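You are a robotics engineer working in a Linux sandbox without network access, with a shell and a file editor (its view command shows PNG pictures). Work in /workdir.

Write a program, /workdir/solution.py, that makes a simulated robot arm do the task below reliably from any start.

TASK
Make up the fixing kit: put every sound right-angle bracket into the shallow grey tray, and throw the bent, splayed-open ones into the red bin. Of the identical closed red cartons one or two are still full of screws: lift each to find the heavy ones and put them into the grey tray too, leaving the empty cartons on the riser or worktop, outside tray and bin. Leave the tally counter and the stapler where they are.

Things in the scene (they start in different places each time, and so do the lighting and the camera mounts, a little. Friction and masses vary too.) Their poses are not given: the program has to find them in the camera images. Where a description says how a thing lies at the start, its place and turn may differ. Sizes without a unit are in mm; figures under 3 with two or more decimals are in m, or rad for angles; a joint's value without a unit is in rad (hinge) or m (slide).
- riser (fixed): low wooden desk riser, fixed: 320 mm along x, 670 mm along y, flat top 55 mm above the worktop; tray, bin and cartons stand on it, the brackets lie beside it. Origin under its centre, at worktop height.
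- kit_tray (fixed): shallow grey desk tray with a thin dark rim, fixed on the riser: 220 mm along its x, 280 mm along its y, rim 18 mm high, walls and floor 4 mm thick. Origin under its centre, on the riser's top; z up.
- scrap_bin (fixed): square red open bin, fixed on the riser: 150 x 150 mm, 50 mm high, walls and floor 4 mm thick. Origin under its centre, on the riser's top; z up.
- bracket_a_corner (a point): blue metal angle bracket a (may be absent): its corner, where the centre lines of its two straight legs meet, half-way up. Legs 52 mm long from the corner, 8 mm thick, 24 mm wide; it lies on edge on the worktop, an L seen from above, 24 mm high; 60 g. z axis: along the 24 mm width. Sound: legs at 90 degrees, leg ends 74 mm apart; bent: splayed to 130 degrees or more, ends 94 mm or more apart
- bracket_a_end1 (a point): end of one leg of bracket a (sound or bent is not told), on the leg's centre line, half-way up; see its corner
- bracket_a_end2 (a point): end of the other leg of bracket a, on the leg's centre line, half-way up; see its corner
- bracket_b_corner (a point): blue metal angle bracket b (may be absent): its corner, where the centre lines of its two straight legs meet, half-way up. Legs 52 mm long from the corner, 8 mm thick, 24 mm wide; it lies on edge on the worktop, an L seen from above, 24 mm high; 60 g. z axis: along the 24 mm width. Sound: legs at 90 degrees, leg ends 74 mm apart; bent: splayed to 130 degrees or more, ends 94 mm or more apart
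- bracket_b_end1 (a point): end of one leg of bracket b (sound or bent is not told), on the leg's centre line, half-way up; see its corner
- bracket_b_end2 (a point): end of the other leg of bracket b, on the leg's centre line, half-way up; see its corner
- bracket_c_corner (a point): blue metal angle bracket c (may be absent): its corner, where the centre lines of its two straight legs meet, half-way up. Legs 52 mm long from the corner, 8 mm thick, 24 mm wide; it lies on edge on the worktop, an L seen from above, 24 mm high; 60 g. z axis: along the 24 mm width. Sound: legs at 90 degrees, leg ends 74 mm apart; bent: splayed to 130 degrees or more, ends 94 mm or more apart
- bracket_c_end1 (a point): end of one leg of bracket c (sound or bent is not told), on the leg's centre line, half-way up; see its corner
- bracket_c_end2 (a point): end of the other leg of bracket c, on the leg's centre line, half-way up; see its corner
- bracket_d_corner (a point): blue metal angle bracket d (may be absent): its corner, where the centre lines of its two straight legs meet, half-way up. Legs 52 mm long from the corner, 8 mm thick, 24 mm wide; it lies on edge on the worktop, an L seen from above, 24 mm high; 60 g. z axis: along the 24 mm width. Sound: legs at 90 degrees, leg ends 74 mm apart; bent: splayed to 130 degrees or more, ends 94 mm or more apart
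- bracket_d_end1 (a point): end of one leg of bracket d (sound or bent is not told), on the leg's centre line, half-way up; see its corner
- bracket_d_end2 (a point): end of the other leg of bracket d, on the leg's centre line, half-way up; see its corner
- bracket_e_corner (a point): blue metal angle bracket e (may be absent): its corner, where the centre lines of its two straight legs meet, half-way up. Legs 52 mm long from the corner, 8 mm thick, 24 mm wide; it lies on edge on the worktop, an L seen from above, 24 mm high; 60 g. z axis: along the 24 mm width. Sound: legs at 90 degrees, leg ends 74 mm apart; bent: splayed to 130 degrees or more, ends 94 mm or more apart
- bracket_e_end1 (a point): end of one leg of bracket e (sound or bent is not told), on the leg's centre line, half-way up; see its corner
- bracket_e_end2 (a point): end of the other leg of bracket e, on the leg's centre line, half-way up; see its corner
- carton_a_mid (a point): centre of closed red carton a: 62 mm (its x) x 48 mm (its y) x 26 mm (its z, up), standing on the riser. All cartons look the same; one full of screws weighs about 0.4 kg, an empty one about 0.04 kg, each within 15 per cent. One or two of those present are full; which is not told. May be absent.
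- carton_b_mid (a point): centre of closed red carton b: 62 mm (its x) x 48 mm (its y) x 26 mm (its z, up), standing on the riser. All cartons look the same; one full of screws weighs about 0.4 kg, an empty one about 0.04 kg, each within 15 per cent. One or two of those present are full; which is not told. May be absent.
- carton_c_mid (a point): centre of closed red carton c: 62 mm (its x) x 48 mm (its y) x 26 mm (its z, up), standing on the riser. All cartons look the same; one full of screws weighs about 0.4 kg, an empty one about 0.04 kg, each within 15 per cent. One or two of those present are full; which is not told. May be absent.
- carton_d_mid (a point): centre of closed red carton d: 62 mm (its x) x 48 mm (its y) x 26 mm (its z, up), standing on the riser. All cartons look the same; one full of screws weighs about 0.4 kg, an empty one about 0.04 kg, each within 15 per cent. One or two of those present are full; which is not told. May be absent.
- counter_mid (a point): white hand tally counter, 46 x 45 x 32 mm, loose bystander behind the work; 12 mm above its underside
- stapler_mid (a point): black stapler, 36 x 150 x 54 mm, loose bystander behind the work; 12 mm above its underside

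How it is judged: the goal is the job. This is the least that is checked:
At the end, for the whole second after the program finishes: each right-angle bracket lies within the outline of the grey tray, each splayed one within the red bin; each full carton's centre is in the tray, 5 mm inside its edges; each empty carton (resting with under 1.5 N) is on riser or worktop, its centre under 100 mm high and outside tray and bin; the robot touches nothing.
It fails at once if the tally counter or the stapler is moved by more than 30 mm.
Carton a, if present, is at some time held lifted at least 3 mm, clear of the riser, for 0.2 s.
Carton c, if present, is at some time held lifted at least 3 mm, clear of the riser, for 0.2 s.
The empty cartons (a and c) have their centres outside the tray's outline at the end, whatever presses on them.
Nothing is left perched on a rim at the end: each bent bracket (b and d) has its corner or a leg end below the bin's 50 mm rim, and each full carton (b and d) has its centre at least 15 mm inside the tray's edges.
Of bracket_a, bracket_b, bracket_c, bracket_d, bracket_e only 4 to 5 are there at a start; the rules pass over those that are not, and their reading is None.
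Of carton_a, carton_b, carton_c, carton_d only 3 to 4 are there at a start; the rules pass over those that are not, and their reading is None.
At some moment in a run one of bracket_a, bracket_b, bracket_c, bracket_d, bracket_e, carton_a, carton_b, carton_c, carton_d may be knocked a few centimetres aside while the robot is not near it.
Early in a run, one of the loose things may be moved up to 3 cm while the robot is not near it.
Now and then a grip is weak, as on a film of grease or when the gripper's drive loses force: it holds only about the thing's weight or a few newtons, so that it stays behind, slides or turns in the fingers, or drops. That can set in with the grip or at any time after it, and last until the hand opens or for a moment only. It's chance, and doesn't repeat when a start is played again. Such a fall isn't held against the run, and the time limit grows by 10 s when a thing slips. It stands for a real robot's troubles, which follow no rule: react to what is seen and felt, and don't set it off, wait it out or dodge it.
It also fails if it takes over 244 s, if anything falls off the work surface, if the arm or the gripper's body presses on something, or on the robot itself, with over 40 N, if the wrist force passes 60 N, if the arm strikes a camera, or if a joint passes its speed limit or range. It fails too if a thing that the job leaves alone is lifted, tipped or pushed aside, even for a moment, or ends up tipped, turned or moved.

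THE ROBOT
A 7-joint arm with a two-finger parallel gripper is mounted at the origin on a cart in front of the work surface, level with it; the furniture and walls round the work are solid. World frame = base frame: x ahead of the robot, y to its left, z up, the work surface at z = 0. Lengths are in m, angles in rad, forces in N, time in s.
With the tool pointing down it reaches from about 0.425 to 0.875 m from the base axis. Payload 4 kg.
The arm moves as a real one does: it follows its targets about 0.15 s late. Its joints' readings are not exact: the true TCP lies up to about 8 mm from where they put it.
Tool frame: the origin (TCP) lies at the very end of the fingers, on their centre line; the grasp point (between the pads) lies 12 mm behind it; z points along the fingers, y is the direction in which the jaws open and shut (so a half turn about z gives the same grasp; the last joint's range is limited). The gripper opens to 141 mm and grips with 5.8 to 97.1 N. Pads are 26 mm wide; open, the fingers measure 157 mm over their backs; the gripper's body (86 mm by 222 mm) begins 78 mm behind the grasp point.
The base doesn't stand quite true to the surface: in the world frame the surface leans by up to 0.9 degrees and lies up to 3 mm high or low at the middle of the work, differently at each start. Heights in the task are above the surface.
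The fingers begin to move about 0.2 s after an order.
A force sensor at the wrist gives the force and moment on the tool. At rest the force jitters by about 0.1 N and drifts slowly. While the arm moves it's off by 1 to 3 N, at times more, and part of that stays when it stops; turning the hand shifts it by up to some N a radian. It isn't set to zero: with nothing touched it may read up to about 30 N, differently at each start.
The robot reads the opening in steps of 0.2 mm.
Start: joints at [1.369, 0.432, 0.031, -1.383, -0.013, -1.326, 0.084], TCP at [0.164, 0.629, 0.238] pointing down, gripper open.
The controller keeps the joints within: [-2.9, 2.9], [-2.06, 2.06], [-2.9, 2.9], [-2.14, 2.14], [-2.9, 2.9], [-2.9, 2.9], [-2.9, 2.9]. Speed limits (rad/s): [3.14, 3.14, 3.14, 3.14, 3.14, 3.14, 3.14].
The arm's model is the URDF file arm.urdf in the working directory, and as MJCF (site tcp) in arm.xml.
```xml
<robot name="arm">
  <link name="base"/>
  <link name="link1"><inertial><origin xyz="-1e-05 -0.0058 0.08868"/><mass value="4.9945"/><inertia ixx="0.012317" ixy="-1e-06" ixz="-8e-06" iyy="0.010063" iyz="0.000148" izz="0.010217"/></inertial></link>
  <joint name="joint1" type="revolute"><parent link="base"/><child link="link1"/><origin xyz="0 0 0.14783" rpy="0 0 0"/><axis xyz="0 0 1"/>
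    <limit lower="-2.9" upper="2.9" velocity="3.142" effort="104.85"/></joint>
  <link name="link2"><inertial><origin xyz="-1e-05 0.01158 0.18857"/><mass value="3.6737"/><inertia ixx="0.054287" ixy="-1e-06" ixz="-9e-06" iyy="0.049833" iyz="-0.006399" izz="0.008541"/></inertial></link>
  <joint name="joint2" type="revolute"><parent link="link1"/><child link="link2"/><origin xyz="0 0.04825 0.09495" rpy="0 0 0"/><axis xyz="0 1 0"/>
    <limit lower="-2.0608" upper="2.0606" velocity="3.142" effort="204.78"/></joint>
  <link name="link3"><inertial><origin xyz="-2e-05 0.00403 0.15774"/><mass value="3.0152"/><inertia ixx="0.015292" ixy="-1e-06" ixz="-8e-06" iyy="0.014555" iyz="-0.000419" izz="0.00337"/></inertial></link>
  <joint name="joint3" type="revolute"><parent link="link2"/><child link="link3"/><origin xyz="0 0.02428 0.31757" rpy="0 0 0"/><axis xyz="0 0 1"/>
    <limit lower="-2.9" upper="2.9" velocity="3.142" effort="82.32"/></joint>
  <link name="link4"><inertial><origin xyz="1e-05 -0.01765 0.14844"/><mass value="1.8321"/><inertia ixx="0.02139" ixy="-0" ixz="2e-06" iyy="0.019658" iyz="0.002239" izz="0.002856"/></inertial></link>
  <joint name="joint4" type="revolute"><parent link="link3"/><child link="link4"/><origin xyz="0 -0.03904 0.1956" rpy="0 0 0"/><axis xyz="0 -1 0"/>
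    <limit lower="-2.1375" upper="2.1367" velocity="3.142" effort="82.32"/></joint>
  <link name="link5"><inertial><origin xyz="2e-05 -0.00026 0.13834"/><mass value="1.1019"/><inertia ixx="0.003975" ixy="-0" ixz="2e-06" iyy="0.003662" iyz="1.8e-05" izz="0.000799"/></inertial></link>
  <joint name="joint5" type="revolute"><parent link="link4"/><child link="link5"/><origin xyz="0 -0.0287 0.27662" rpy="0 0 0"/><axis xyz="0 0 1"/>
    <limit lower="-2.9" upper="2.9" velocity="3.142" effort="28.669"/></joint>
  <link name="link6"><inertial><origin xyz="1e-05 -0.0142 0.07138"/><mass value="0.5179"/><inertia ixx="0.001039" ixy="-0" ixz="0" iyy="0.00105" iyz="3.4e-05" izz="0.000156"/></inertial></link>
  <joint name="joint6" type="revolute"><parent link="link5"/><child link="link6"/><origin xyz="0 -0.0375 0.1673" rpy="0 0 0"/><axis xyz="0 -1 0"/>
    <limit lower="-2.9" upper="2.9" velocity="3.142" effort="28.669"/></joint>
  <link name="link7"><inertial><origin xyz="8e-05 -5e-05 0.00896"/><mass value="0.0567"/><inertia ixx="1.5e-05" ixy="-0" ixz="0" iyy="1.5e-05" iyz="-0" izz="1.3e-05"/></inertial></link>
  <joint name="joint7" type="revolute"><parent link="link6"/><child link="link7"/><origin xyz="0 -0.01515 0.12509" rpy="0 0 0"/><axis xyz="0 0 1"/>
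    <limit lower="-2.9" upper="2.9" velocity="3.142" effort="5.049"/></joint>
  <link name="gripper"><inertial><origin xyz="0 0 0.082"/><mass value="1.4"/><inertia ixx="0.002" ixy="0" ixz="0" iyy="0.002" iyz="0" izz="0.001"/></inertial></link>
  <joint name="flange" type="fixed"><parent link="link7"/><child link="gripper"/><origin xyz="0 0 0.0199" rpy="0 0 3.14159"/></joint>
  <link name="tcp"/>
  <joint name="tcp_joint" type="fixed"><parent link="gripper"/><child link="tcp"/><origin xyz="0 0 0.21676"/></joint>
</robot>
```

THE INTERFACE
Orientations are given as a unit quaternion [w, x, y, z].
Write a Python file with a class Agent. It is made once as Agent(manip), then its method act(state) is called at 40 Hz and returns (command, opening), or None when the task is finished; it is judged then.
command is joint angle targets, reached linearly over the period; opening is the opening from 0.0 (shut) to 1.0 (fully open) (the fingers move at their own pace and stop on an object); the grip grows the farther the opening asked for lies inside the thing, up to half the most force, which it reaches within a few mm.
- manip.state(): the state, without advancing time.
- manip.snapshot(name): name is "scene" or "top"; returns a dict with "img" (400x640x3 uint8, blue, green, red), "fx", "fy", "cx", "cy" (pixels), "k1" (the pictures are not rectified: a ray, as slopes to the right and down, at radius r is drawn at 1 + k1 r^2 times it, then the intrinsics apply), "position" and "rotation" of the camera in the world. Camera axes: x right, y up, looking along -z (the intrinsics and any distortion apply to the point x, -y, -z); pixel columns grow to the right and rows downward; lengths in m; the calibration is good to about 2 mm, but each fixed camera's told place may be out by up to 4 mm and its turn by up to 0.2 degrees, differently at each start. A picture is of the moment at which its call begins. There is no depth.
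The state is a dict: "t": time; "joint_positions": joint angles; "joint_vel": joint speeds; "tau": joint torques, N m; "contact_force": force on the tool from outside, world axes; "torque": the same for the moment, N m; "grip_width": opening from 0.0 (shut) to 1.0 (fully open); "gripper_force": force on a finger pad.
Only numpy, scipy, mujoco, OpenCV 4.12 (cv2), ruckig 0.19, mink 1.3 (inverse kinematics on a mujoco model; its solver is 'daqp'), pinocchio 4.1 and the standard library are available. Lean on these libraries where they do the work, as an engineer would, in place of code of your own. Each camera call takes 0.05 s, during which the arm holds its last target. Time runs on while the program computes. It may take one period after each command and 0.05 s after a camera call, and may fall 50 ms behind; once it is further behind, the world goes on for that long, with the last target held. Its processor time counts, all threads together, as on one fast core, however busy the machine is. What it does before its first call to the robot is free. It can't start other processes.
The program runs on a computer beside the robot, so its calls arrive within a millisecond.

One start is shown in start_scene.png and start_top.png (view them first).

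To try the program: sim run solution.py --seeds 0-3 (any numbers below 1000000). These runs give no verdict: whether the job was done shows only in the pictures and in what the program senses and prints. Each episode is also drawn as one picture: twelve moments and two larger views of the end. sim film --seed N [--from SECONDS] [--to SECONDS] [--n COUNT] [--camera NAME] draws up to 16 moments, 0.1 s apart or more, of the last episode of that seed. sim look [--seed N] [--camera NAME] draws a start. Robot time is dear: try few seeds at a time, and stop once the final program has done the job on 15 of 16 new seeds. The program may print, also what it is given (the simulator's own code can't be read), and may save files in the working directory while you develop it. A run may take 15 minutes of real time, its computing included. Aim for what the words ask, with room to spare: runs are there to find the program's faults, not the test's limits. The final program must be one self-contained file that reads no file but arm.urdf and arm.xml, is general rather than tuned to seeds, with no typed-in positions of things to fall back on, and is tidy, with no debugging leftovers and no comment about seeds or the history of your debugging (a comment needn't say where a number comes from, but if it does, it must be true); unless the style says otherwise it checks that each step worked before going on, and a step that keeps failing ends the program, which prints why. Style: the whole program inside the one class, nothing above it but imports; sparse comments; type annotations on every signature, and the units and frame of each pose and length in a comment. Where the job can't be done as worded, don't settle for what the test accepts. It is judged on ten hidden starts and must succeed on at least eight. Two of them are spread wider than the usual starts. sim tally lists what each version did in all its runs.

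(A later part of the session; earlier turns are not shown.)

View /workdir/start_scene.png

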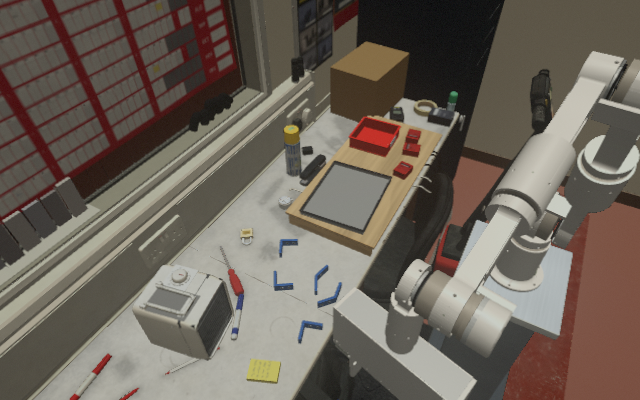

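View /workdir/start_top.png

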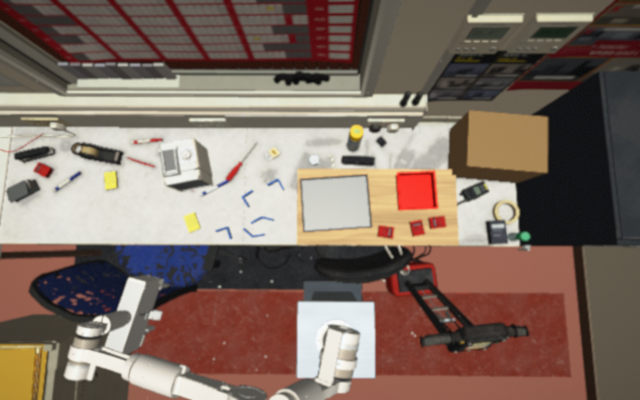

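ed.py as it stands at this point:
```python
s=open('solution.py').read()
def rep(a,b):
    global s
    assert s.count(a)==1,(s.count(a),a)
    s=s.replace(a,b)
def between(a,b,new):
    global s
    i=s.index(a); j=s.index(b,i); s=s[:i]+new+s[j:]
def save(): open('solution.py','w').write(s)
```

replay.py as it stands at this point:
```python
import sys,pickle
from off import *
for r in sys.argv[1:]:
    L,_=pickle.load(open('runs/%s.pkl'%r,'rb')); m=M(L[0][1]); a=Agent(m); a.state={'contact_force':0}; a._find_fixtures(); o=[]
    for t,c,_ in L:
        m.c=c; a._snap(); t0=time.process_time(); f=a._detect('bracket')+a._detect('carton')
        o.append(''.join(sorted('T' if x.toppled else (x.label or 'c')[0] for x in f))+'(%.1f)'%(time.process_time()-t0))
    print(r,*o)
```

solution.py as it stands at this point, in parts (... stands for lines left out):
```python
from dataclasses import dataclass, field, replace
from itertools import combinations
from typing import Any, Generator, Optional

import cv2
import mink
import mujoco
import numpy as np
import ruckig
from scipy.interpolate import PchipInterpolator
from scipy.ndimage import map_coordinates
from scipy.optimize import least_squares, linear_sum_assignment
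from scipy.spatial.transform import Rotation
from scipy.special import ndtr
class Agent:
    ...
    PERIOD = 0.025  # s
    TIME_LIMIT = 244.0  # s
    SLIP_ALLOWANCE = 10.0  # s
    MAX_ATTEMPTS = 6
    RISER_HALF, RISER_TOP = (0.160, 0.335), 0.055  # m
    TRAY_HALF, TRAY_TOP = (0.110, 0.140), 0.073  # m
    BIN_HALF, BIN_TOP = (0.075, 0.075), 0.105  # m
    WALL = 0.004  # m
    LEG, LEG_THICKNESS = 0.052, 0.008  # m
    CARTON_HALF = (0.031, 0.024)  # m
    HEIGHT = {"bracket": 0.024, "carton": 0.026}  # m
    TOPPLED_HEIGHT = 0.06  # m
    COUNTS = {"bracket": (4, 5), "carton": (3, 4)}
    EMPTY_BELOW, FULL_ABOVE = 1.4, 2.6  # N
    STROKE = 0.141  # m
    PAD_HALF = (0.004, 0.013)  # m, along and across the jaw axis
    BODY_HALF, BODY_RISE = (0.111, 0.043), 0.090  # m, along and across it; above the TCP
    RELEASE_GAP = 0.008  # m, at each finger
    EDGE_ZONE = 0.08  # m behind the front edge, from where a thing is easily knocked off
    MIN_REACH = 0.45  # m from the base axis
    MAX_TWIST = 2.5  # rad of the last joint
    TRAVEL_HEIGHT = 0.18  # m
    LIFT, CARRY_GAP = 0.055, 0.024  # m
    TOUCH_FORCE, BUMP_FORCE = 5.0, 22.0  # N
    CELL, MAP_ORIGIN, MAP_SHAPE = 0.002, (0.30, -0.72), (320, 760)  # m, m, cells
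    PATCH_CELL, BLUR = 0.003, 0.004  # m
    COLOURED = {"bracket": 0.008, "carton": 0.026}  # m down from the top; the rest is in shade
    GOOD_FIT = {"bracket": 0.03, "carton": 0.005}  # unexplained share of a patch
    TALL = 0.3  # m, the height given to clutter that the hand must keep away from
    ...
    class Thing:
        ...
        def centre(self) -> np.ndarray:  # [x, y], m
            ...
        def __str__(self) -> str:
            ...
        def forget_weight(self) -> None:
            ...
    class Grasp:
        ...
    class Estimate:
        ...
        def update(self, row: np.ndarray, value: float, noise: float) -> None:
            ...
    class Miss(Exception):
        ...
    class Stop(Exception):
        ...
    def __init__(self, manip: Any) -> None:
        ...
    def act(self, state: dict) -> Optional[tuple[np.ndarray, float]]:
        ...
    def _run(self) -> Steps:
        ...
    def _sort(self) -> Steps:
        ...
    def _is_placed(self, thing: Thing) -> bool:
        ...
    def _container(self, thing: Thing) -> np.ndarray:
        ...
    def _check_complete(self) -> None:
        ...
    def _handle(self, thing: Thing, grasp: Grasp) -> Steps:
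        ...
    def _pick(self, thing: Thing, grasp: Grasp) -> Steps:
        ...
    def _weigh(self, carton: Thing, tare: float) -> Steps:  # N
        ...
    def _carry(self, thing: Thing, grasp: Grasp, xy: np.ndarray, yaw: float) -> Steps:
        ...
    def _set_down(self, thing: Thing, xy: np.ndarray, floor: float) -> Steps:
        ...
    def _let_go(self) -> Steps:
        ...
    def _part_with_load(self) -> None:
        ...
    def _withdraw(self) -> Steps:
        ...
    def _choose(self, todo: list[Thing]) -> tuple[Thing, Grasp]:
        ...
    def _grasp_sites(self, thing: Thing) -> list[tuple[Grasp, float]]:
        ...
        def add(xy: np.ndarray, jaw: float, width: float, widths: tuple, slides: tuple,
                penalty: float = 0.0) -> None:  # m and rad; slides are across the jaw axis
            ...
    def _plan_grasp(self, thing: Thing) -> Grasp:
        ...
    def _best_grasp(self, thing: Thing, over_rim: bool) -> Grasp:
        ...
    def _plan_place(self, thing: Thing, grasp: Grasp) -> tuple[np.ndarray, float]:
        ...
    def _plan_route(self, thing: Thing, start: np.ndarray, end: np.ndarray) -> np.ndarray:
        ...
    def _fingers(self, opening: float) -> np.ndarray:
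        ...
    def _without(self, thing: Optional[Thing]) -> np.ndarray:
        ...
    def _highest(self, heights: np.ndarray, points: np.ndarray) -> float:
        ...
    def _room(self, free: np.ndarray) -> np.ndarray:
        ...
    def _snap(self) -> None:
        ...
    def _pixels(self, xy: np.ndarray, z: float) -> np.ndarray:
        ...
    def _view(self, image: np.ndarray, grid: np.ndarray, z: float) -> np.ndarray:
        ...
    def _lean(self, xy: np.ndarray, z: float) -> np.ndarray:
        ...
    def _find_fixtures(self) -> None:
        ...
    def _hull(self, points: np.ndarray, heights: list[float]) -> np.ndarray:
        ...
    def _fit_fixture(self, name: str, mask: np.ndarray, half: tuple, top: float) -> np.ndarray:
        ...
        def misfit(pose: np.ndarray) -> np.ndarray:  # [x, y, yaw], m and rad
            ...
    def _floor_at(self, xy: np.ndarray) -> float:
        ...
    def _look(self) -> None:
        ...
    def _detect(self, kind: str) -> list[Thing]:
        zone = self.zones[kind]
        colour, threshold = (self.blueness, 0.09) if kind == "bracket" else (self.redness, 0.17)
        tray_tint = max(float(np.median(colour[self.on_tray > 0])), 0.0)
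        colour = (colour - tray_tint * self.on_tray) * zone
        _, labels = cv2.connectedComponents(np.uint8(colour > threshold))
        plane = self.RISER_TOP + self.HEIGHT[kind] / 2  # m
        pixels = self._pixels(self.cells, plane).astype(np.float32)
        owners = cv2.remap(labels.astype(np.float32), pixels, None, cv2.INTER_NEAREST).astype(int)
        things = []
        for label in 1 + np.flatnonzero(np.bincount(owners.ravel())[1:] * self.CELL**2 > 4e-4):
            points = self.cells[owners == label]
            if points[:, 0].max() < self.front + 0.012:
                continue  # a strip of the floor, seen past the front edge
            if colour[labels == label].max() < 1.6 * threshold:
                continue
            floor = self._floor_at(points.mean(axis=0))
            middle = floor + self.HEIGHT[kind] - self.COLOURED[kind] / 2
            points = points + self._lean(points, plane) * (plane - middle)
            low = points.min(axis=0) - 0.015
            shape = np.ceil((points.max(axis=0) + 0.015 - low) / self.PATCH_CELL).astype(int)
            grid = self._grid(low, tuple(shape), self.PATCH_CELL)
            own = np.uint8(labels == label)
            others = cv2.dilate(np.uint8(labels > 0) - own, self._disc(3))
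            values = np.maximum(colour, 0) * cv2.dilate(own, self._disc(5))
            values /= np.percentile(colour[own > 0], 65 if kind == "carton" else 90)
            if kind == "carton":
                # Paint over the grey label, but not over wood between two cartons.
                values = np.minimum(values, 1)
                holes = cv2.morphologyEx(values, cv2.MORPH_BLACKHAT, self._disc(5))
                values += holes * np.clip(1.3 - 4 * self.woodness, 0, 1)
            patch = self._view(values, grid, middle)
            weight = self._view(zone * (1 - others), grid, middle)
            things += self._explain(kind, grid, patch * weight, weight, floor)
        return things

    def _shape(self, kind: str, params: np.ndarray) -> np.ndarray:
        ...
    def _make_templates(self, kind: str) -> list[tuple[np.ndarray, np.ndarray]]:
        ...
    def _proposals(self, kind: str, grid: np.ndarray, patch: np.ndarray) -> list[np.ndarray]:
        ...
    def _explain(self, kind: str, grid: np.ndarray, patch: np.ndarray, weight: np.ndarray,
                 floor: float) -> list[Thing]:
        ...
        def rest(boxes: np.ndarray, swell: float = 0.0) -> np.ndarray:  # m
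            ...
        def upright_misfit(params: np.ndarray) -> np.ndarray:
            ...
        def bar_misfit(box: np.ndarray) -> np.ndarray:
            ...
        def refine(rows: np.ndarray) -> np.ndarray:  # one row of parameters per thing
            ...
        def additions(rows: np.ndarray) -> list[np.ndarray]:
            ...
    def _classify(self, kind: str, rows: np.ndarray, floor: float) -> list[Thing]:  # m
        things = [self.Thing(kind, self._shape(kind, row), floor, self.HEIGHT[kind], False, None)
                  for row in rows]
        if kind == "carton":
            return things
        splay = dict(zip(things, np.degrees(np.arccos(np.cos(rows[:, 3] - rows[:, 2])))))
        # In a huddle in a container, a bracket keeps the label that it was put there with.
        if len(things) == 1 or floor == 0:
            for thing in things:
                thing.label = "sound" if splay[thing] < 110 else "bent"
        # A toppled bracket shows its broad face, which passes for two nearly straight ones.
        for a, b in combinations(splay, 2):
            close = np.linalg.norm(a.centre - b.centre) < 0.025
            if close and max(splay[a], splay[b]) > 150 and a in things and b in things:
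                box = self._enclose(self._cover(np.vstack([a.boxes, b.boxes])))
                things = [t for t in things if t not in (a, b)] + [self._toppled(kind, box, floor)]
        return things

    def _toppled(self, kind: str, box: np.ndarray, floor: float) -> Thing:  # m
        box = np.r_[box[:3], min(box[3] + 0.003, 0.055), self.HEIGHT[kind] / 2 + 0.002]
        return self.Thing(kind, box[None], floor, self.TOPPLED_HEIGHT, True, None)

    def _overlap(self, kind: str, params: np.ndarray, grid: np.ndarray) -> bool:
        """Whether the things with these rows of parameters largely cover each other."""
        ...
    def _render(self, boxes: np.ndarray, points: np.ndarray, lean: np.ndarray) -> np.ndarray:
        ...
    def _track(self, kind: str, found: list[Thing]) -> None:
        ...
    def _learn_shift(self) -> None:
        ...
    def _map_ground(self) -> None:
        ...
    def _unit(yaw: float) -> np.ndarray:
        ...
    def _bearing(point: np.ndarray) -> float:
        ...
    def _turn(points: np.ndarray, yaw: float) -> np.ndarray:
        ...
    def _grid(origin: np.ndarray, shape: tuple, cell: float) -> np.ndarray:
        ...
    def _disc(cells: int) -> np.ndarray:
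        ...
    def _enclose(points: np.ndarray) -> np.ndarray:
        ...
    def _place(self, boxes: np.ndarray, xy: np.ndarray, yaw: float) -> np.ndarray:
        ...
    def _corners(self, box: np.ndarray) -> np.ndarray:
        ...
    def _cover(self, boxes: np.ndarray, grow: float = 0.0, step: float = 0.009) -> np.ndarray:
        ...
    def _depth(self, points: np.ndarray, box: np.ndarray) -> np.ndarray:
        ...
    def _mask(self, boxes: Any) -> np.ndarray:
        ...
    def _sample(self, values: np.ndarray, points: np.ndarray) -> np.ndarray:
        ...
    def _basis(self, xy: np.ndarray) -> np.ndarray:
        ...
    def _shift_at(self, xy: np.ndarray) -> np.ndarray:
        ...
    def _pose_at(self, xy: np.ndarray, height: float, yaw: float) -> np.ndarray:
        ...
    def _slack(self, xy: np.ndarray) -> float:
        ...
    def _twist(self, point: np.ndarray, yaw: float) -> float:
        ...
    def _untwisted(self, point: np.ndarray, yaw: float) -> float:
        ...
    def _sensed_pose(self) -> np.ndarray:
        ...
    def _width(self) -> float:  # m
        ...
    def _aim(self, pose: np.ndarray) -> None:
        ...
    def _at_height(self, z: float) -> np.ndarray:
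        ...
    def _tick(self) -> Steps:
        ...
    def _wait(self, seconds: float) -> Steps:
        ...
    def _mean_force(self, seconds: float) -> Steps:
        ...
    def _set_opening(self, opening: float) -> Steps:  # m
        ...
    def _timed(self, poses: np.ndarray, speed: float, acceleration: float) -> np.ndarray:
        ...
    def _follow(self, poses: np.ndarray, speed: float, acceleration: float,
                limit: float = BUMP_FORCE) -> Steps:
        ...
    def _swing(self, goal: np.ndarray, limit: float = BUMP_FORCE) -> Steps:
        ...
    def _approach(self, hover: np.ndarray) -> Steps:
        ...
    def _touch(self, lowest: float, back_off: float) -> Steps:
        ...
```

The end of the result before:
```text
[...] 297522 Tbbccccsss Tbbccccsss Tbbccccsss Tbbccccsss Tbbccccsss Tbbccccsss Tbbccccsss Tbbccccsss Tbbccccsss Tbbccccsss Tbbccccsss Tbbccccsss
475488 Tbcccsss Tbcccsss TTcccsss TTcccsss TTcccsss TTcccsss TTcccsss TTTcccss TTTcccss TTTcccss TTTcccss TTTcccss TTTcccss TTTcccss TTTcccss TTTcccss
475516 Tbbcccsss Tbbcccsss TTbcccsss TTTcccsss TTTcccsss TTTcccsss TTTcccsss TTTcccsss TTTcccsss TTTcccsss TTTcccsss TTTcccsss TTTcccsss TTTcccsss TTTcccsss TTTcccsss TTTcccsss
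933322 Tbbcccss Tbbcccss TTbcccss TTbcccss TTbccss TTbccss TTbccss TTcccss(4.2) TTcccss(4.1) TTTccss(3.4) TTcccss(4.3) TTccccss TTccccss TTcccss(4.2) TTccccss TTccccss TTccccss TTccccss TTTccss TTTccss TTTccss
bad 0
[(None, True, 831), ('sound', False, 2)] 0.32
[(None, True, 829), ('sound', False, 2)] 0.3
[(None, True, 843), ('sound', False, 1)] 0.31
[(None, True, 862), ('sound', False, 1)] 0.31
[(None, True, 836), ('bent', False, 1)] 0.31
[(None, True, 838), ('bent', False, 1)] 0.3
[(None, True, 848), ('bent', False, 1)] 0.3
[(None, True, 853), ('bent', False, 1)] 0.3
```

```bash
cd /workdir; python3 - <<'E'
import ed
from ed import *
rep("1.6 * threshold","1.4 * threshold")
between("        # A toppled bracket shows","    def _toppled(",'''        # In a huddle, a toppled bracket's broad face passes for one or two nearly straight ones.
        for thing in splay:
            if len(splay) > 1 and splay[thing] > 153 and thing in things:
                twins = [t for t in things if np.linalg.norm(t.centre - thing.centre) < 0.022]
                box = self._enclose(self._cover(np.vstack([t.boxes for t in twins])))
                things = [t for t in things if t not in twins] + [self._toppled(kind, box, floor)]
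        return things

''')
rep("from itertools import combinations\n","")
save()
E
export OMP_NUM_THREADS=1; python3 replay.py 475427 933322| sed 's/(0.[0-9]*)//g'; python3 synth.py 1 2 2>&1| grep -i bad; python3 many.py | tr '|' '\n' | awk '{print $2+$3,$4,$5}' | sort | uniq -c; sed -n 305,520p solution.py
```

```bash
cd /workdir; sed -n 520,750p solution.py; python3 -m pyflakes solution.py; awk 'length>100' solution.py
```

```text
475427 Tbbcccsss Tbbcccsss TTbcccsss(1.7) TTTcccsss(1.7) TTTcccsss(1.7) TTTcccsss(1.7) TTTcccsss(1.3) TTTcccsss(1.7) TTTcccsss(1.7) TTTcccsss(1.7) TTTcccsss(1.3) TTTcccsss TTTcccsss TTTcccsss
933322 Tbbcccss Tbbcccss TTbcccss TTbcccss TTbccss TTbccss TTbccss TTccss(4.5) TTccss(4.4) TTTccss(3.7) TTccccss(4.7) TTccss(1.0) TTTccss(1.0) TTccss(4.6) TTcccss(1.0) TTccss TTTccss TTTccss TTTccss TTTccss TTTccss
bad 0
      1 0  
      1 0.25 0.11 0.09
      1 0.75 -0.44 -0.04
     16 4 3 1
     13 4 4 1
     10 5 3 1
     21 5 4 1
                yield from self._let_go()
            except self.Miss as miss:
                print(miss)
        if self.pose[2] < self.TRAVEL_HEIGHT:
            yield from self._follow(self._at_height(self.TRAVEL_HEIGHT), 0.3, 1.0, np.inf)
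        yield from self._swing(self.park, np.inf)

    # ---- Planning ----

    def _choose(self, todo: list[Thing]) -> tuple[Thing, Grasp]:
        """Roomy grasps first, then unfinished work, then what is nearest to falling off."""
        grasps = [self._plan_grasp(thing) for thing in todo]
        merits = [
            min(grasp.score, 0.014)
            + 0.012 * (0 < len(thing.attempts) < 3 and grasp.score > 0.002)
            + 0.08 * max(self.front + self.EDGE_ZONE - thing.centre[0], 0.0)
            + {"bent": 0.001, "sound": 0.0}.get(thing.label, 0.0005)
            - 0.001 * np.linalg.norm(thing.centre - self.tray[:2])
            for thing, grasp in zip(todo, grasps)
        ]
        best = int(np.argmax(merits))
        if grasps[best].score < 0.002:
            for other in self.things:
                near = np.linalg.norm(other.centre - todo[best].centre) < 0.09
                if other.label == "empty" and other.seen and near and len(other.attempts) < 2:
                    grasp = self._plan_grasp(other)
                    if grasp.score > 0.004:
                        other.in_the_way = True
                        return other, grasp
        return todo[best], grasps[best]

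    def _grasp_sites(self, thing: Thing) -> list[tuple[Grasp, float]]:
        """Ways to grip the thing, scored by preference, each with the width to straddle (m)."""
        sites = []

        def add(xy: np.ndarray, jaw: float, width: float, widths: tuple, slides: tuple,
                penalty: float = 0.0) -> None:  # m and rad; slides are across the jaw axis
            for slide in slides:
                score = -penalty - 0.2 * abs(slide - slides[0])
                sites.append((self.Grasp(xy + slide * self._unit(jaw - np.pi / 2), jaw, widths,
                                         score), width))

        slides = (0.0, -0.005, 0.005, -0.011, 0.011)
        for box in thing.boxes:
            xy, yaw, (length, width) = box[:2], box[2], 2 * box[3:]
            if thing.kind == "carton":
                add(xy, yaw + np.pi / 2, width, (0.023, 0.065), slides)
                add(xy, yaw, length, (0.023, 0.065), slides, 0.0005)
            elif thing.toppled:
                add(xy, yaw + np.pi / 2, width, (0.005, 0.027), (0.0, -0.014, 0.014, -0.028, 0.028))
                add(xy, yaw, length, (0.04, 0.115), slides, 0.003)
            else:
                add(xy, yaw + np.pi / 2, width, (0.005, 0.011), (0.009, 0.004, 0.0, 0.013, 0.018))
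        if thing.label == "bent" and not thing.toppled:
            inward = self._bearing(self._unit(thing.boxes[0, 2]) + self._unit(thing.boxes[1, 2]))
            corner = thing.centre - 0.007 * self._unit(inward)
            add(corner, inward, 0.014, (0.005, 0.018), (0.0,), 0.003)
        return sites

    def _plan_grasp(self, thing: Thing) -> Grasp:
        grasp = self._best_grasp(thing, False)
        if grasp.score < 0.005 and thing.floor > 0:
            higher = self._best_grasp(thing, True)
            return higher if higher.score > grasp.score else grasp
        return grasp

    def _best_grasp(self, thing: Thing, over_rim: bool) -> Grasp:
        step = self.TRAY_TOP + 0.002 if over_rim else thing.floor + 0.008  # m, highest passable
        finger_room = self._room(self.heights < step)
        sweep_room = self._room(self._without(thing) < step)
        body_room = self._room(self.heights < thing.floor + self.BODY_RISE - 0.003)
        body = self._cover(np.array([[0.0, 0.0, 0.0, *self.BODY_HALF]]))
        ample = 0.013 + 1.5 * np.sqrt(self.shift.cov.diagonal()[[0, 3]].max())  # m
        grasps = []
        for site, width in self._grasp_sites(thing):
            over = self._turn(body, site.yaw) + site.xy
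            limit = min(self._sample(body_room, over).min(), ample)
            repeats = sum(
                np.linalg.norm(old.xy - site.xy) < 0.01 and abs(np.sin(old.yaw - site.yaw)) < 0.3
                for old in thing.attempts
            )
            merit = (site.score - 0.003 * repeats - 0.008 * over_rim
                     - 0.004 * (self._sample(self.clutter, over).max() > 0))
            for margin in np.arange(0.003, min(0.024, (self.STROKE - width) / 2), 0.002):
                opening = width + 2 * margin
                fingers = self._place(self._fingers(opening), site.xy, site.yaw)
                fingers = self._cover(fingers, step=0.005)
                sweep = np.array([[*site.xy, site.yaw, opening / 2, self.PAD_HALF[1]]])
                sweep = self._cover(sweep, step=0.003)
                gap = min(self._sample(finger_room, fingers).min(), margin, limit,
                          self._sample(sweep_room, sweep).min() + 0.003)
                pinches_wall = self._sample(self.ground, sweep).max() > step
                score = merit + gap - 0.015 * pinches_wall - 0.01 * margin
                grasps.append(replace(site, score=score, opening=opening, over_rim=over_rim))
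        return grasps[int(np.argmax([grasp.score for grasp in grasps]))]

    def _plan_place(self, thing: Thing, grasp: Grasp) -> tuple[np.ndarray, float]:
        """A free spot, packed from the container's right side: TCP [x, y] (m) and jaw yaw."""
        container = self._container(thing)
        floor = self.RISER_TOP + (0.0 if container is self.riser else self.WALL)
        heights = self._without(thing)
        free = (self._depth(self.cells, container) > 0) & (np.abs(heights - floor) < 0.002)
        room = self._room(free)
        body_room = self._room(heights < floor + self.BODY_RISE - 0.003)
        # Tool-centred points, x along the jaw axis.
        load = self._turn(self._cover(thing.boxes) - grasp.xy, -grasp.yaw)
        fingers = self._fingers(self.load_width + 2 * self.RELEASE_GAP)
        shape = np.vstack([load, self._cover(fingers)])
        body = self._cover(np.array([[0.0, 0.0, 0.0, *self.BODY_HALF]]), step=0.03)
        spots = self.cells[::4, ::4][free[::4, ::4]]
        spots = spots[np.linalg.norm(spots, axis=1) > self.MIN_REACH]
        if container is self.riser:
            ample, packing = 0.035, 0.0  # m; share of the gap given up for a tighter packing
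            merit = (-0.06 * np.linalg.norm(spots - grasp.xy, axis=1)
                     - 0.4 * np.maximum(self.front + self.EDGE_ZONE + 0.005 - spots[:, 0], 0))
        elif container is self.tray:
            ample, packing, merit = 0.021, 0.06, 0.004 * np.abs(spots[:, 0] - container[0])
        else:
            ample, packing, merit = 0.016, 0.06, -0.01 * np.abs(spots[:, 0] - container[0])
        best = (-np.inf, grasp.xy, grasp.yaw)
        for yaw in grasp.yaw + np.radians(np.arange(-180, 181, 15)):
            if abs(self._twist(container, yaw)) > self.MAX_TWIST - 0.2:
                continue
            gap = self._sample(room, spots[:, None] + self._turn(shape, yaw)).min(axis=1)
            body_gap = self._sample(body_room, spots[:, None] + self._turn(body, yaw)).min(axis=1)
            extent = spots[:, 1] + self._turn(load, yaw)[:, 1].max()
            score = (np.minimum(np.minimum(gap, body_gap), ample) + merit - packing * extent
                     - 0.0004 * abs(yaw - grasp.yaw))
            if score.max() > best[0]:
                best = (score.max(), spots[score.argmax()], yaw)
        return best[1], best[2]

    def _plan_route(self, thing: Thing, start: np.ndarray, end: np.ndarray) -> np.ndarray:
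        """Rows of [x, y, jaw yaw] (m, rad) over ground where a drop would do least harm."""
        heights = self._without(thing)
        body_room = self._room(heights < self.TALL - 0.001)
        thing_room = self._room(heights < self.TRAY_TOP + 0.004)
        bin_room = -self._depth(self.cells, self.bin)
        body = self._cover(np.array([[0.0, 0.0, 0.0, *self.BODY_HALF]]), step=0.03)
        knots, best = np.array([0.0, 0.25, 0.7, 1.0]), (np.inf, None)
        for lane in [None, *np.arange(self.front + 0.06, self.riser[0] + 0.1, 0.015)]:
            points = start + knots[:, None] * (end - start)
            if lane is not None:
                points[1:3, 0] = lane
            route = PchipInterpolator(knots, points)(np.linspace(0.0, 1.0, 40))
            xy = route[:, :2]
            over = np.array([self._turn(body, yaw) + (x, y) for x, y, yaw in route])
            risk = (
                1.0
                + 3000 * np.maximum(0.02 - self._sample(body_room, over).min(axis=1), 0)
                + 60 * np.maximum(0.045 - self._sample(thing_room, xy), 0)
                + 150 * np.maximum(self.front + self.EDGE_ZONE - xy[:, 0], 0)
                + 300 * np.maximum(0.045 - self._sample(bin_room, xy), 0) * (thing.label != "bent")
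            )
            cost = risk[1:] @ np.linalg.norm(np.diff(xy, axis=0), axis=1)
            if cost < best[0]:
                best = (cost, route)
        return best[1]

    def _fingers(self, opening: float) -> np.ndarray:
        """Tool-centred boxes, x along the jaw axis; opening in m."""
        x = opening / 2 + self.PAD_HALF[0]
        return np.array([[side * x, 0.0, 0.0, *self.PAD_HALF] for side in (-1, 1)])

    def _without(self, thing: Optional[Thing]) -> np.ndarray:
        """Map of heights (m) with that thing left out."""
        heights = self.ground.copy()
        for other in self.things:
            if other is not thing and other.seen:
                top = other.floor + other.height
                heights = np.maximum(heights, self._mask(other.boxes) * top)
        return heights

    def _highest(self, heights: np.ndarray, points: np.ndarray) -> float:
        """The greatest height (m) at points [x, y], tall clutter counting as the bin's rim."""
        below = self._sample(heights, points)
        return np.where(below < self.TALL - 0.001, below, self.BIN_TOP).max()

    def _room(self, free: np.ndarray) -> np.ndarray:
        """Map of the signed distance (m) to the nearest cell that isn't free."""
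        inside, outside = (
            cv2.distanceTransform(m.astype(np.uint8), cv2.DIST_L2, 5) for m in (free, ~free))
        return np.where(free, inside - 0.5, 0.5 - outside) * self.CELL

    # ---- Vision ----

    def _snap(self) -> None:
        self.camera = self.manip.snapshot("top")
        image = self.camera["img"].astype(np.float32)
        samples = self._view(image, self.cells[::5, ::5], 0.0).reshape(-1, 3)
        white = np.median(samples[samples[:, 0] >= np.percentile(samples[:, 0], 70)], axis=0)
        self.image = image / white.astype(np.float32)
        blue, green, red = cv2.split(self.image)
        # Woodness is 1 on wood and 0 on grey or red; redness is 0 on both wood and grey.
        samples = samples / white
        wood = np.median(samples[(samples[:, 1] - samples[:, 0] > 0.1) & (samples[:, 1] > 0.5)], 0)
        self.woodness = (green - blue) / float(wood[1] - wood[0])
        self.redness = red - green - float(wood[2] - wood[1]) * self.woodness
        self.blueness = blue - green

    def _pixels(self, xy: np.ndarray, z: float) -> np.ndarray:
        """Column and row at which points [x, y] at height z (m) are drawn."""
        camera = self.camera
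        turn = Rotation.from_quat(np.roll(camera["rotation"], -1)).as_matrix()
        local = (xy - camera["position"][:2]) @ turn[:2] + (z - camera["position"][2]) * turn[2]
        slope = local[..., :2] / local[..., 2:] * (-1, 1)
        slope *= 1 + camera["k1"] * (slope**2).sum(axis=-1, keepdims=True)
        return slope * (camera["fx"], camera["fy"]) + (camera["cx"], camera["cy"])

    def _view(self, image: np.ndarray, grid: np.ndarray, z: float) -> np.ndarray:
        return cv2.remap(image, self._pixels(grid, z).astype(np.float32), None, cv2.INTER_LINEAR)

    def _lean(self, xy: np.ndarray, z: float) -> np.ndarray:
        """Apparent [x, y] displacement per unit of height of a point at [x, y], z (m)."""
        return (xy - self.camera["position"][:2]) / (self.camera["position"][2] - z)
```

```text

    def _find_fixtures(self) -> None:
        self._snap()
        wood = self._view(self.woodness, self.cells, self.RISER_TOP) > 0.5
        window = tuple(round(2 * half / self.CELL) for half in self.RISER_HALF[::-1])
        share = cv2.blur(wood.astype(np.float32), window, borderType=cv2.BORDER_CONSTANT)
        if share.max() < 0.3:
            raise self.Stop("the riser can't be seen")
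        centre = self.cells[share > share.max() - 1e-3].mean(axis=0)
        self.riser = np.array([*centre, 0.0, *self.RISER_HALF])
        self.front = centre[0] - self.RISER_HALF[0]  # m, x of the riser's and worktop's edge

        grey = (self.woodness < 0.5) & (self.redness < 0.15)
        self.tray = self._fit_fixture("tray", grey, self.TRAY_HALF, self.TRAY_TOP)
        red = self.redness > 0.4 * np.percentile(
            self._view(self.redness, self.cells, self.RISER_TOP)[self._mask([self.riser])], 95)
        self.bin = self._fit_fixture("bin", red, self.BIN_HALF, self.BIN_TOP)

        # Where to search: the riser and the worktop beside it, but not behind it.
        on_riser = self._hull(self._corners(self.riser + (0, 0, 0, 0, 0.07)), [self.RISER_TOP])
        beside = self._hull(self._corners(self.riser + (0.05, 0.62, 0, 0.05, -0.07)), [0.0])
        outline = self._corners(self.bin + (0, 0, 0, 0.005, 0.005))
        self.on_tray = self._hull(self._corners(self.tray), [self.RISER_TOP, self.TRAY_TOP])
        self.zones = {
            "bracket": np.maximum(on_riser, beside),
            "carton": on_riser * (1 - self._hull(outline, [self.RISER_TOP, self.BIN_TOP])),
        }

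    def _hull(self, points: np.ndarray, heights: list[float]) -> np.ndarray:
        """Picture mask of the prism over points [x, y] between those heights (m)."""
        pixels = np.vstack([self._pixels(points, z) for z in heights])
        mask = np.zeros(self.image.shape[:2], np.float32)
        return cv2.fillConvexPoly(mask, cv2.convexHull(np.int32(pixels * 16)), 1.0, shift=4)

    def _fit_fixture(self, name: str, mask: np.ndarray, half: tuple, top: float) -> np.ndarray:
        """The box of a container with those half sizes and that rim height (m)."""
        middle = (self.RISER_TOP + top) / 2
        seen = self._view(mask.astype(np.float32), self.cells, middle)
        seen *= self._depth(self.cells, self.riser) > -0.01
        solid = cv2.morphologyEx(np.uint8(seen > 0.5), cv2.MORPH_OPEN, self._disc(45))
        count, labels, stats, _ = cv2.connectedComponentsWithStats(solid)
        if count < 2:
            raise self.Stop(f"the {name} can't be seen")
        blob = np.uint8(labels == 1 + stats[1:, cv2.CC_STAT_AREA].argmax())
        start = self._enclose(self.cells[blob > 0])[:3] + (0, 0, np.pi / 2)
        near = cv2.dilate(blob, self._disc(25))[::2, ::2] > 0
        points, values = self.cells[::2, ::2][near], seen[::2, ::2][near]
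        lean = self._lean(start[:2], middle) * (top - self.RISER_TOP)

        def misfit(pose: np.ndarray) -> np.ndarray:  # [x, y, yaw], m and rad
            return self._render(np.array([[*pose, *half]]), points, lean) - values

        fit = least_squares(misfit, start, x_scale=[1, 1, 10], max_nfev=15)
        if 2 * fit.cost > 0.15 * values @ values:
            raise self.Stop(f"what was taken for the {name} has the wrong shape")
        return np.array([*fit.x, *half])

    def _floor_at(self, xy: np.ndarray) -> float:
        if max(self._depth(xy, self.tray), self._depth(xy, self.bin)) > 0:
            return self.RISER_TOP + self.WALL
        return self.RISER_TOP if self._depth(xy, self.riser) > 0 else 0.0

    def _look(self) -> None:
        self.free_force = self.state["contact_force"]  # N, with nothing touched
        self._snap()
        found = {kind: self._detect(kind) for kind in self.HEIGHT}
        if self.decoys is None:
            self.decoys = [t.centre for t in found["bracket"] if t.toppled]
        for kind, things in found.items():
            self._track(kind, [
                t for t in things
                if not (t.toppled and any(np.linalg.norm(t.centre - d) < 0.02 for d in self.decoys))
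            ])
        self._learn_shift()
        self._map_ground()
        self.heights = self._without(None)

    def _detect(self, kind: str) -> list[Thing]:
        zone = self.zones[kind]
        colour, threshold = (self.blueness, 0.09) if kind == "bracket" else (self.redness, 0.17)
        tray_tint = max(float(np.median(colour[self.on_tray > 0])), 0.0)
        colour = (colour - tray_tint * self.on_tray) * zone
        _, labels = cv2.connectedComponents(np.uint8(colour > threshold))
        plane = self.RISER_TOP + self.HEIGHT[kind] / 2  # m
        pixels = self._pixels(self.cells, plane).astype(np.float32)
        owners = cv2.remap(labels.astype(np.float32), pixels, None, cv2.INTER_NEAREST).astype(int)
        things = []
        for label in 1 + np.flatnonzero(np.bincount(owners.ravel())[1:] * self.CELL**2 > 4e-4):
            points = self.cells[owners == label]
            if points[:, 0].max() < self.front + 0.012:
                continue  # a strip of the floor, seen past the front edge
            if colour[labels == label].max() < 1.4 * threshold:
                continue
            floor = self._floor_at(points.mean(axis=0))
            middle = floor + self.HEIGHT[kind] - self.COLOURED[kind] / 2
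            points = points + self._lean(points, plane) * (plane - middle)
            low = points.min(axis=0) - 0.015
            shape = np.ceil((points.max(axis=0) + 0.015 - low) / self.PATCH_CELL).astype(int)
            grid = self._grid(low, tuple(shape), self.PATCH_CELL)
            own = np.uint8(labels == label)
            others = cv2.dilate(np.uint8(labels > 0) - own, self._disc(3))
            values = np.maximum(colour, 0) * cv2.dilate(own, self._disc(5))
            values /= np.percentile(colour[own > 0], 65 if kind == "carton" else 90)
            if kind == "carton":
                # Paint over the grey label, but not over wood between two cartons.
                values = np.minimum(values, 1)
                holes = cv2.morphologyEx(values, cv2.MORPH_BLACKHAT, self._disc(5))
                values += holes * np.clip(1.3 - 4 * self.woodness, 0, 1)
            patch = self._view(values, grid, middle)
            weight = self._view(zone * (1 - others), grid, middle)
            things += self._explain(kind, grid, patch * weight, weight, floor)
        return things

    def _shape(self, kind: str, params: np.ndarray) -> np.ndarray:
        """Boxes from [x, y, yaw] per carton or [corner x, y, yaw of each leg] per bracket."""
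        if kind == "carton":
            return np.array([[*p, *self.CARTON_HALF] for p in params.reshape(-1, 3)])
        half = self.LEG_THICKNESS / 2
        return np.array([
            [*(p[:2] + self._unit(yaw) * (self.LEG - half) / 2), yaw, (self.LEG + half) / 2, half]
            for p in params.reshape(-1, 4) for yaw in p[2:]
        ])

    def _make_templates(self, kind: str) -> list[tuple[np.ndarray, np.ndarray]]:
        if kind == "carton":
            reach, turns = 15, [[a] for a in range(0, 180, 10)]
        else:
            reach, turns = 21, [[a, a + b] for a in range(0, 360, 12) for b in (90, 132, 150)]
        grid = self._grid(np.full(2, -reach * self.PATCH_CELL), (2 * reach + 1,) * 2,
                          self.PATCH_CELL)
        templates = []
        for turn in np.radians(turns):
            image = self._render(self._shape(kind, np.r_[0, 0, turn]), grid, np.zeros(2))
            templates.append((turn, np.float32(image / image.max())))
        return templates

    def _proposals(self, kind: str, grid: np.ndarray, patch: np.ndarray) -> list[np.ndarray]:
        """Distinct shape parameters that would account for most of the patch, best first."""
        gains, params = [], []
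        for turn, template in self.templates[kind]:
            gain = cv2.filter2D(np.float32(patch), -1, template, borderType=cv2.BORDER_CONSTANT)
            gains.append(2 * gain.max() - (template**2).sum())
            params.append(np.r_[grid.reshape(-1, 2)[gain.argmax()], turn])
        chosen: list[np.ndarray] = []
        apart = np.array([0.012, 0.012, 0.5, 0.5])[:len(params[0])]  # m and rad
        for index in np.argsort(gains)[::-1]:
            if len(chosen) < 4 and all((np.abs(params[index] - p) > apart).any() for p in chosen):
                chosen.append(params[index])
        return chosen

    def _explain(self, kind: str, grid: np.ndarray, patch: np.ndarray, weight: np.ndarray,
                 floor: float) -> list[Thing]:
        """Fits a patch of colour with one or more things lying on that floor (m)."""
        lean = self._lean(grid.mean(axis=(0, 1)), floor) * self.COLOURED[kind]
        norm = np.linalg.norm(patch)

        def rest(boxes: np.ndarray, swell: float = 0.0) -> np.ndarray:  # m
            model = self._render(boxes + (0, 0, 0, swell, swell), grid, lean) * weight
            strength = (model * patch).sum() / (model**2 + 1e-9).sum()
            return patch - model * np.clip(strength, 0.6, 2.0)

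        def upright_misfit(params: np.ndarray) -> np.ndarray:
            # How thick a thing looks depends on its background: the last term allows for that.
            return rest(self._shape(kind, params[:-1]), 0.003 * np.tanh(params[-1])).ravel() / norm

        def bar_misfit(box: np.ndarray) -> np.ndarray:
            return rest(box[None]).ravel() / norm

        def refine(rows: np.ndarray) -> np.ndarray:  # one row of parameters per thing
            nonlocal error, best
            fit = least_squares(upright_misfit, np.r_[rows.ravel(), 0.0], **options)
            rows = fit.x[:-1].reshape(rows.shape)
            better = 2 * fit.cost + 0.025 * len(rows) < error + 0.025 * len(best)
            if better and not self._overlap(kind, rows, grid):
                error, best = 2 * fit.cost, rows
            return rows

        def additions(rows: np.ndarray) -> list[np.ndarray]:
            proposals = self._proposals(kind, grid, rest(self._shape(kind, rows)))
            return [np.vstack([rows, proposal]) for proposal in proposals]

        options = {"x_scale": "jac", "max_nfev": 12, "ftol": 1e-3}
        area = (patch > 0.5).sum() / (self.templates[kind][0][1] > 0.5).sum()  # in things
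        most = min(int(area + 0.6), self.COUNTS[kind][1])
        error, best = np.inf, np.zeros((0, 0))
        solid = patch > 0.5 * patch.max()
        starts = self._proposals(kind, grid, patch)
        refine(starts[0][None])
        if error > 0.04 and area < 4:
            start = self._enclose(grid[solid])[:3]
            bounds = ([-np.inf] * 3 + [0.015, 0.003], [np.inf] * 3 + [0.055, 0.018])
            bar = least_squares(bar_misfit, [*start, 0.03, 0.012], bounds=bounds, **options)
            if 2 * bar.cost < min(0.7 * error, 0.12 if kind == "bracket" else 0.04):
                return [self._toppled(kind, bar.x, floor)]
        for first in starts:
            if error > self.GOOD_FIT[kind]:
                rows = refine(first[None])
                while len(rows) < most and error > self.GOOD_FIT[kind]:
                    rows = refine(additions(rows)[0])
        # Things that touch: try other fits for each in turn.
        for index in range(len(best) if len(best) > 1 else 0):
            for rows in additions(np.delete(best, index, axis=0))[:2]:
                if error > self.GOOD_FIT[kind]:
                    refine(np.insert(rows[:-1], index, rows[-1], axis=0))
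        if error > 0.25:
            return [self._toppled(kind, self._enclose(grid[solid]), floor)]
        return self._classify(kind, best, floor)

    def _classify(self, kind: str, rows: np.ndarray, floor: float) -> list[Thing]:  # m
        things = [self.Thing(kind, self._shape(kind, row), floor, self.HEIGHT[kind], False, None)
                  for row in rows]
        if kind == "carton":
            return things
        splay = dict(zip(things, np.degrees(np.arccos(np.cos(rows[:, 3] - rows[:, 2])))))
        # In a huddle in a container, a bracket keeps the label that it was put there with.
        if len(things) == 1 or floor == 0:
            for thing in things:
                thing.label = "sound" if splay[thing] < 110 else "bent"
        # In a huddle, a toppled bracket's broad face passes for one or two nearly straight ones.
        for thing in splay:
            if len(splay) > 1 and splay[thing] > 153 and thing in things:
                twins = [t for t in things if np.linalg.norm(t.centre - thing.centre) < 0.022]
                box = self._enclose(self._cover(np.vstack([t.boxes for t in twins])))
                things = [t for t in things if t not in twins] + [self._toppled(kind, box, floor)]
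        return things

    def _toppled(self, kind: str, box: np.ndarray, floor: float) -> Thing:  # m
        box = np.r_[box[:3], min(box[3] + 0.003, 0.055), self.HEIGHT[kind] / 2 + 0.002]
        return self.Thing(kind, box[None], floor, self.TOPPLED_HEIGHT, True, None)

    def _overlap(self, kind: str, params: np.ndarray, grid: np.ndarray) -> bool:
```

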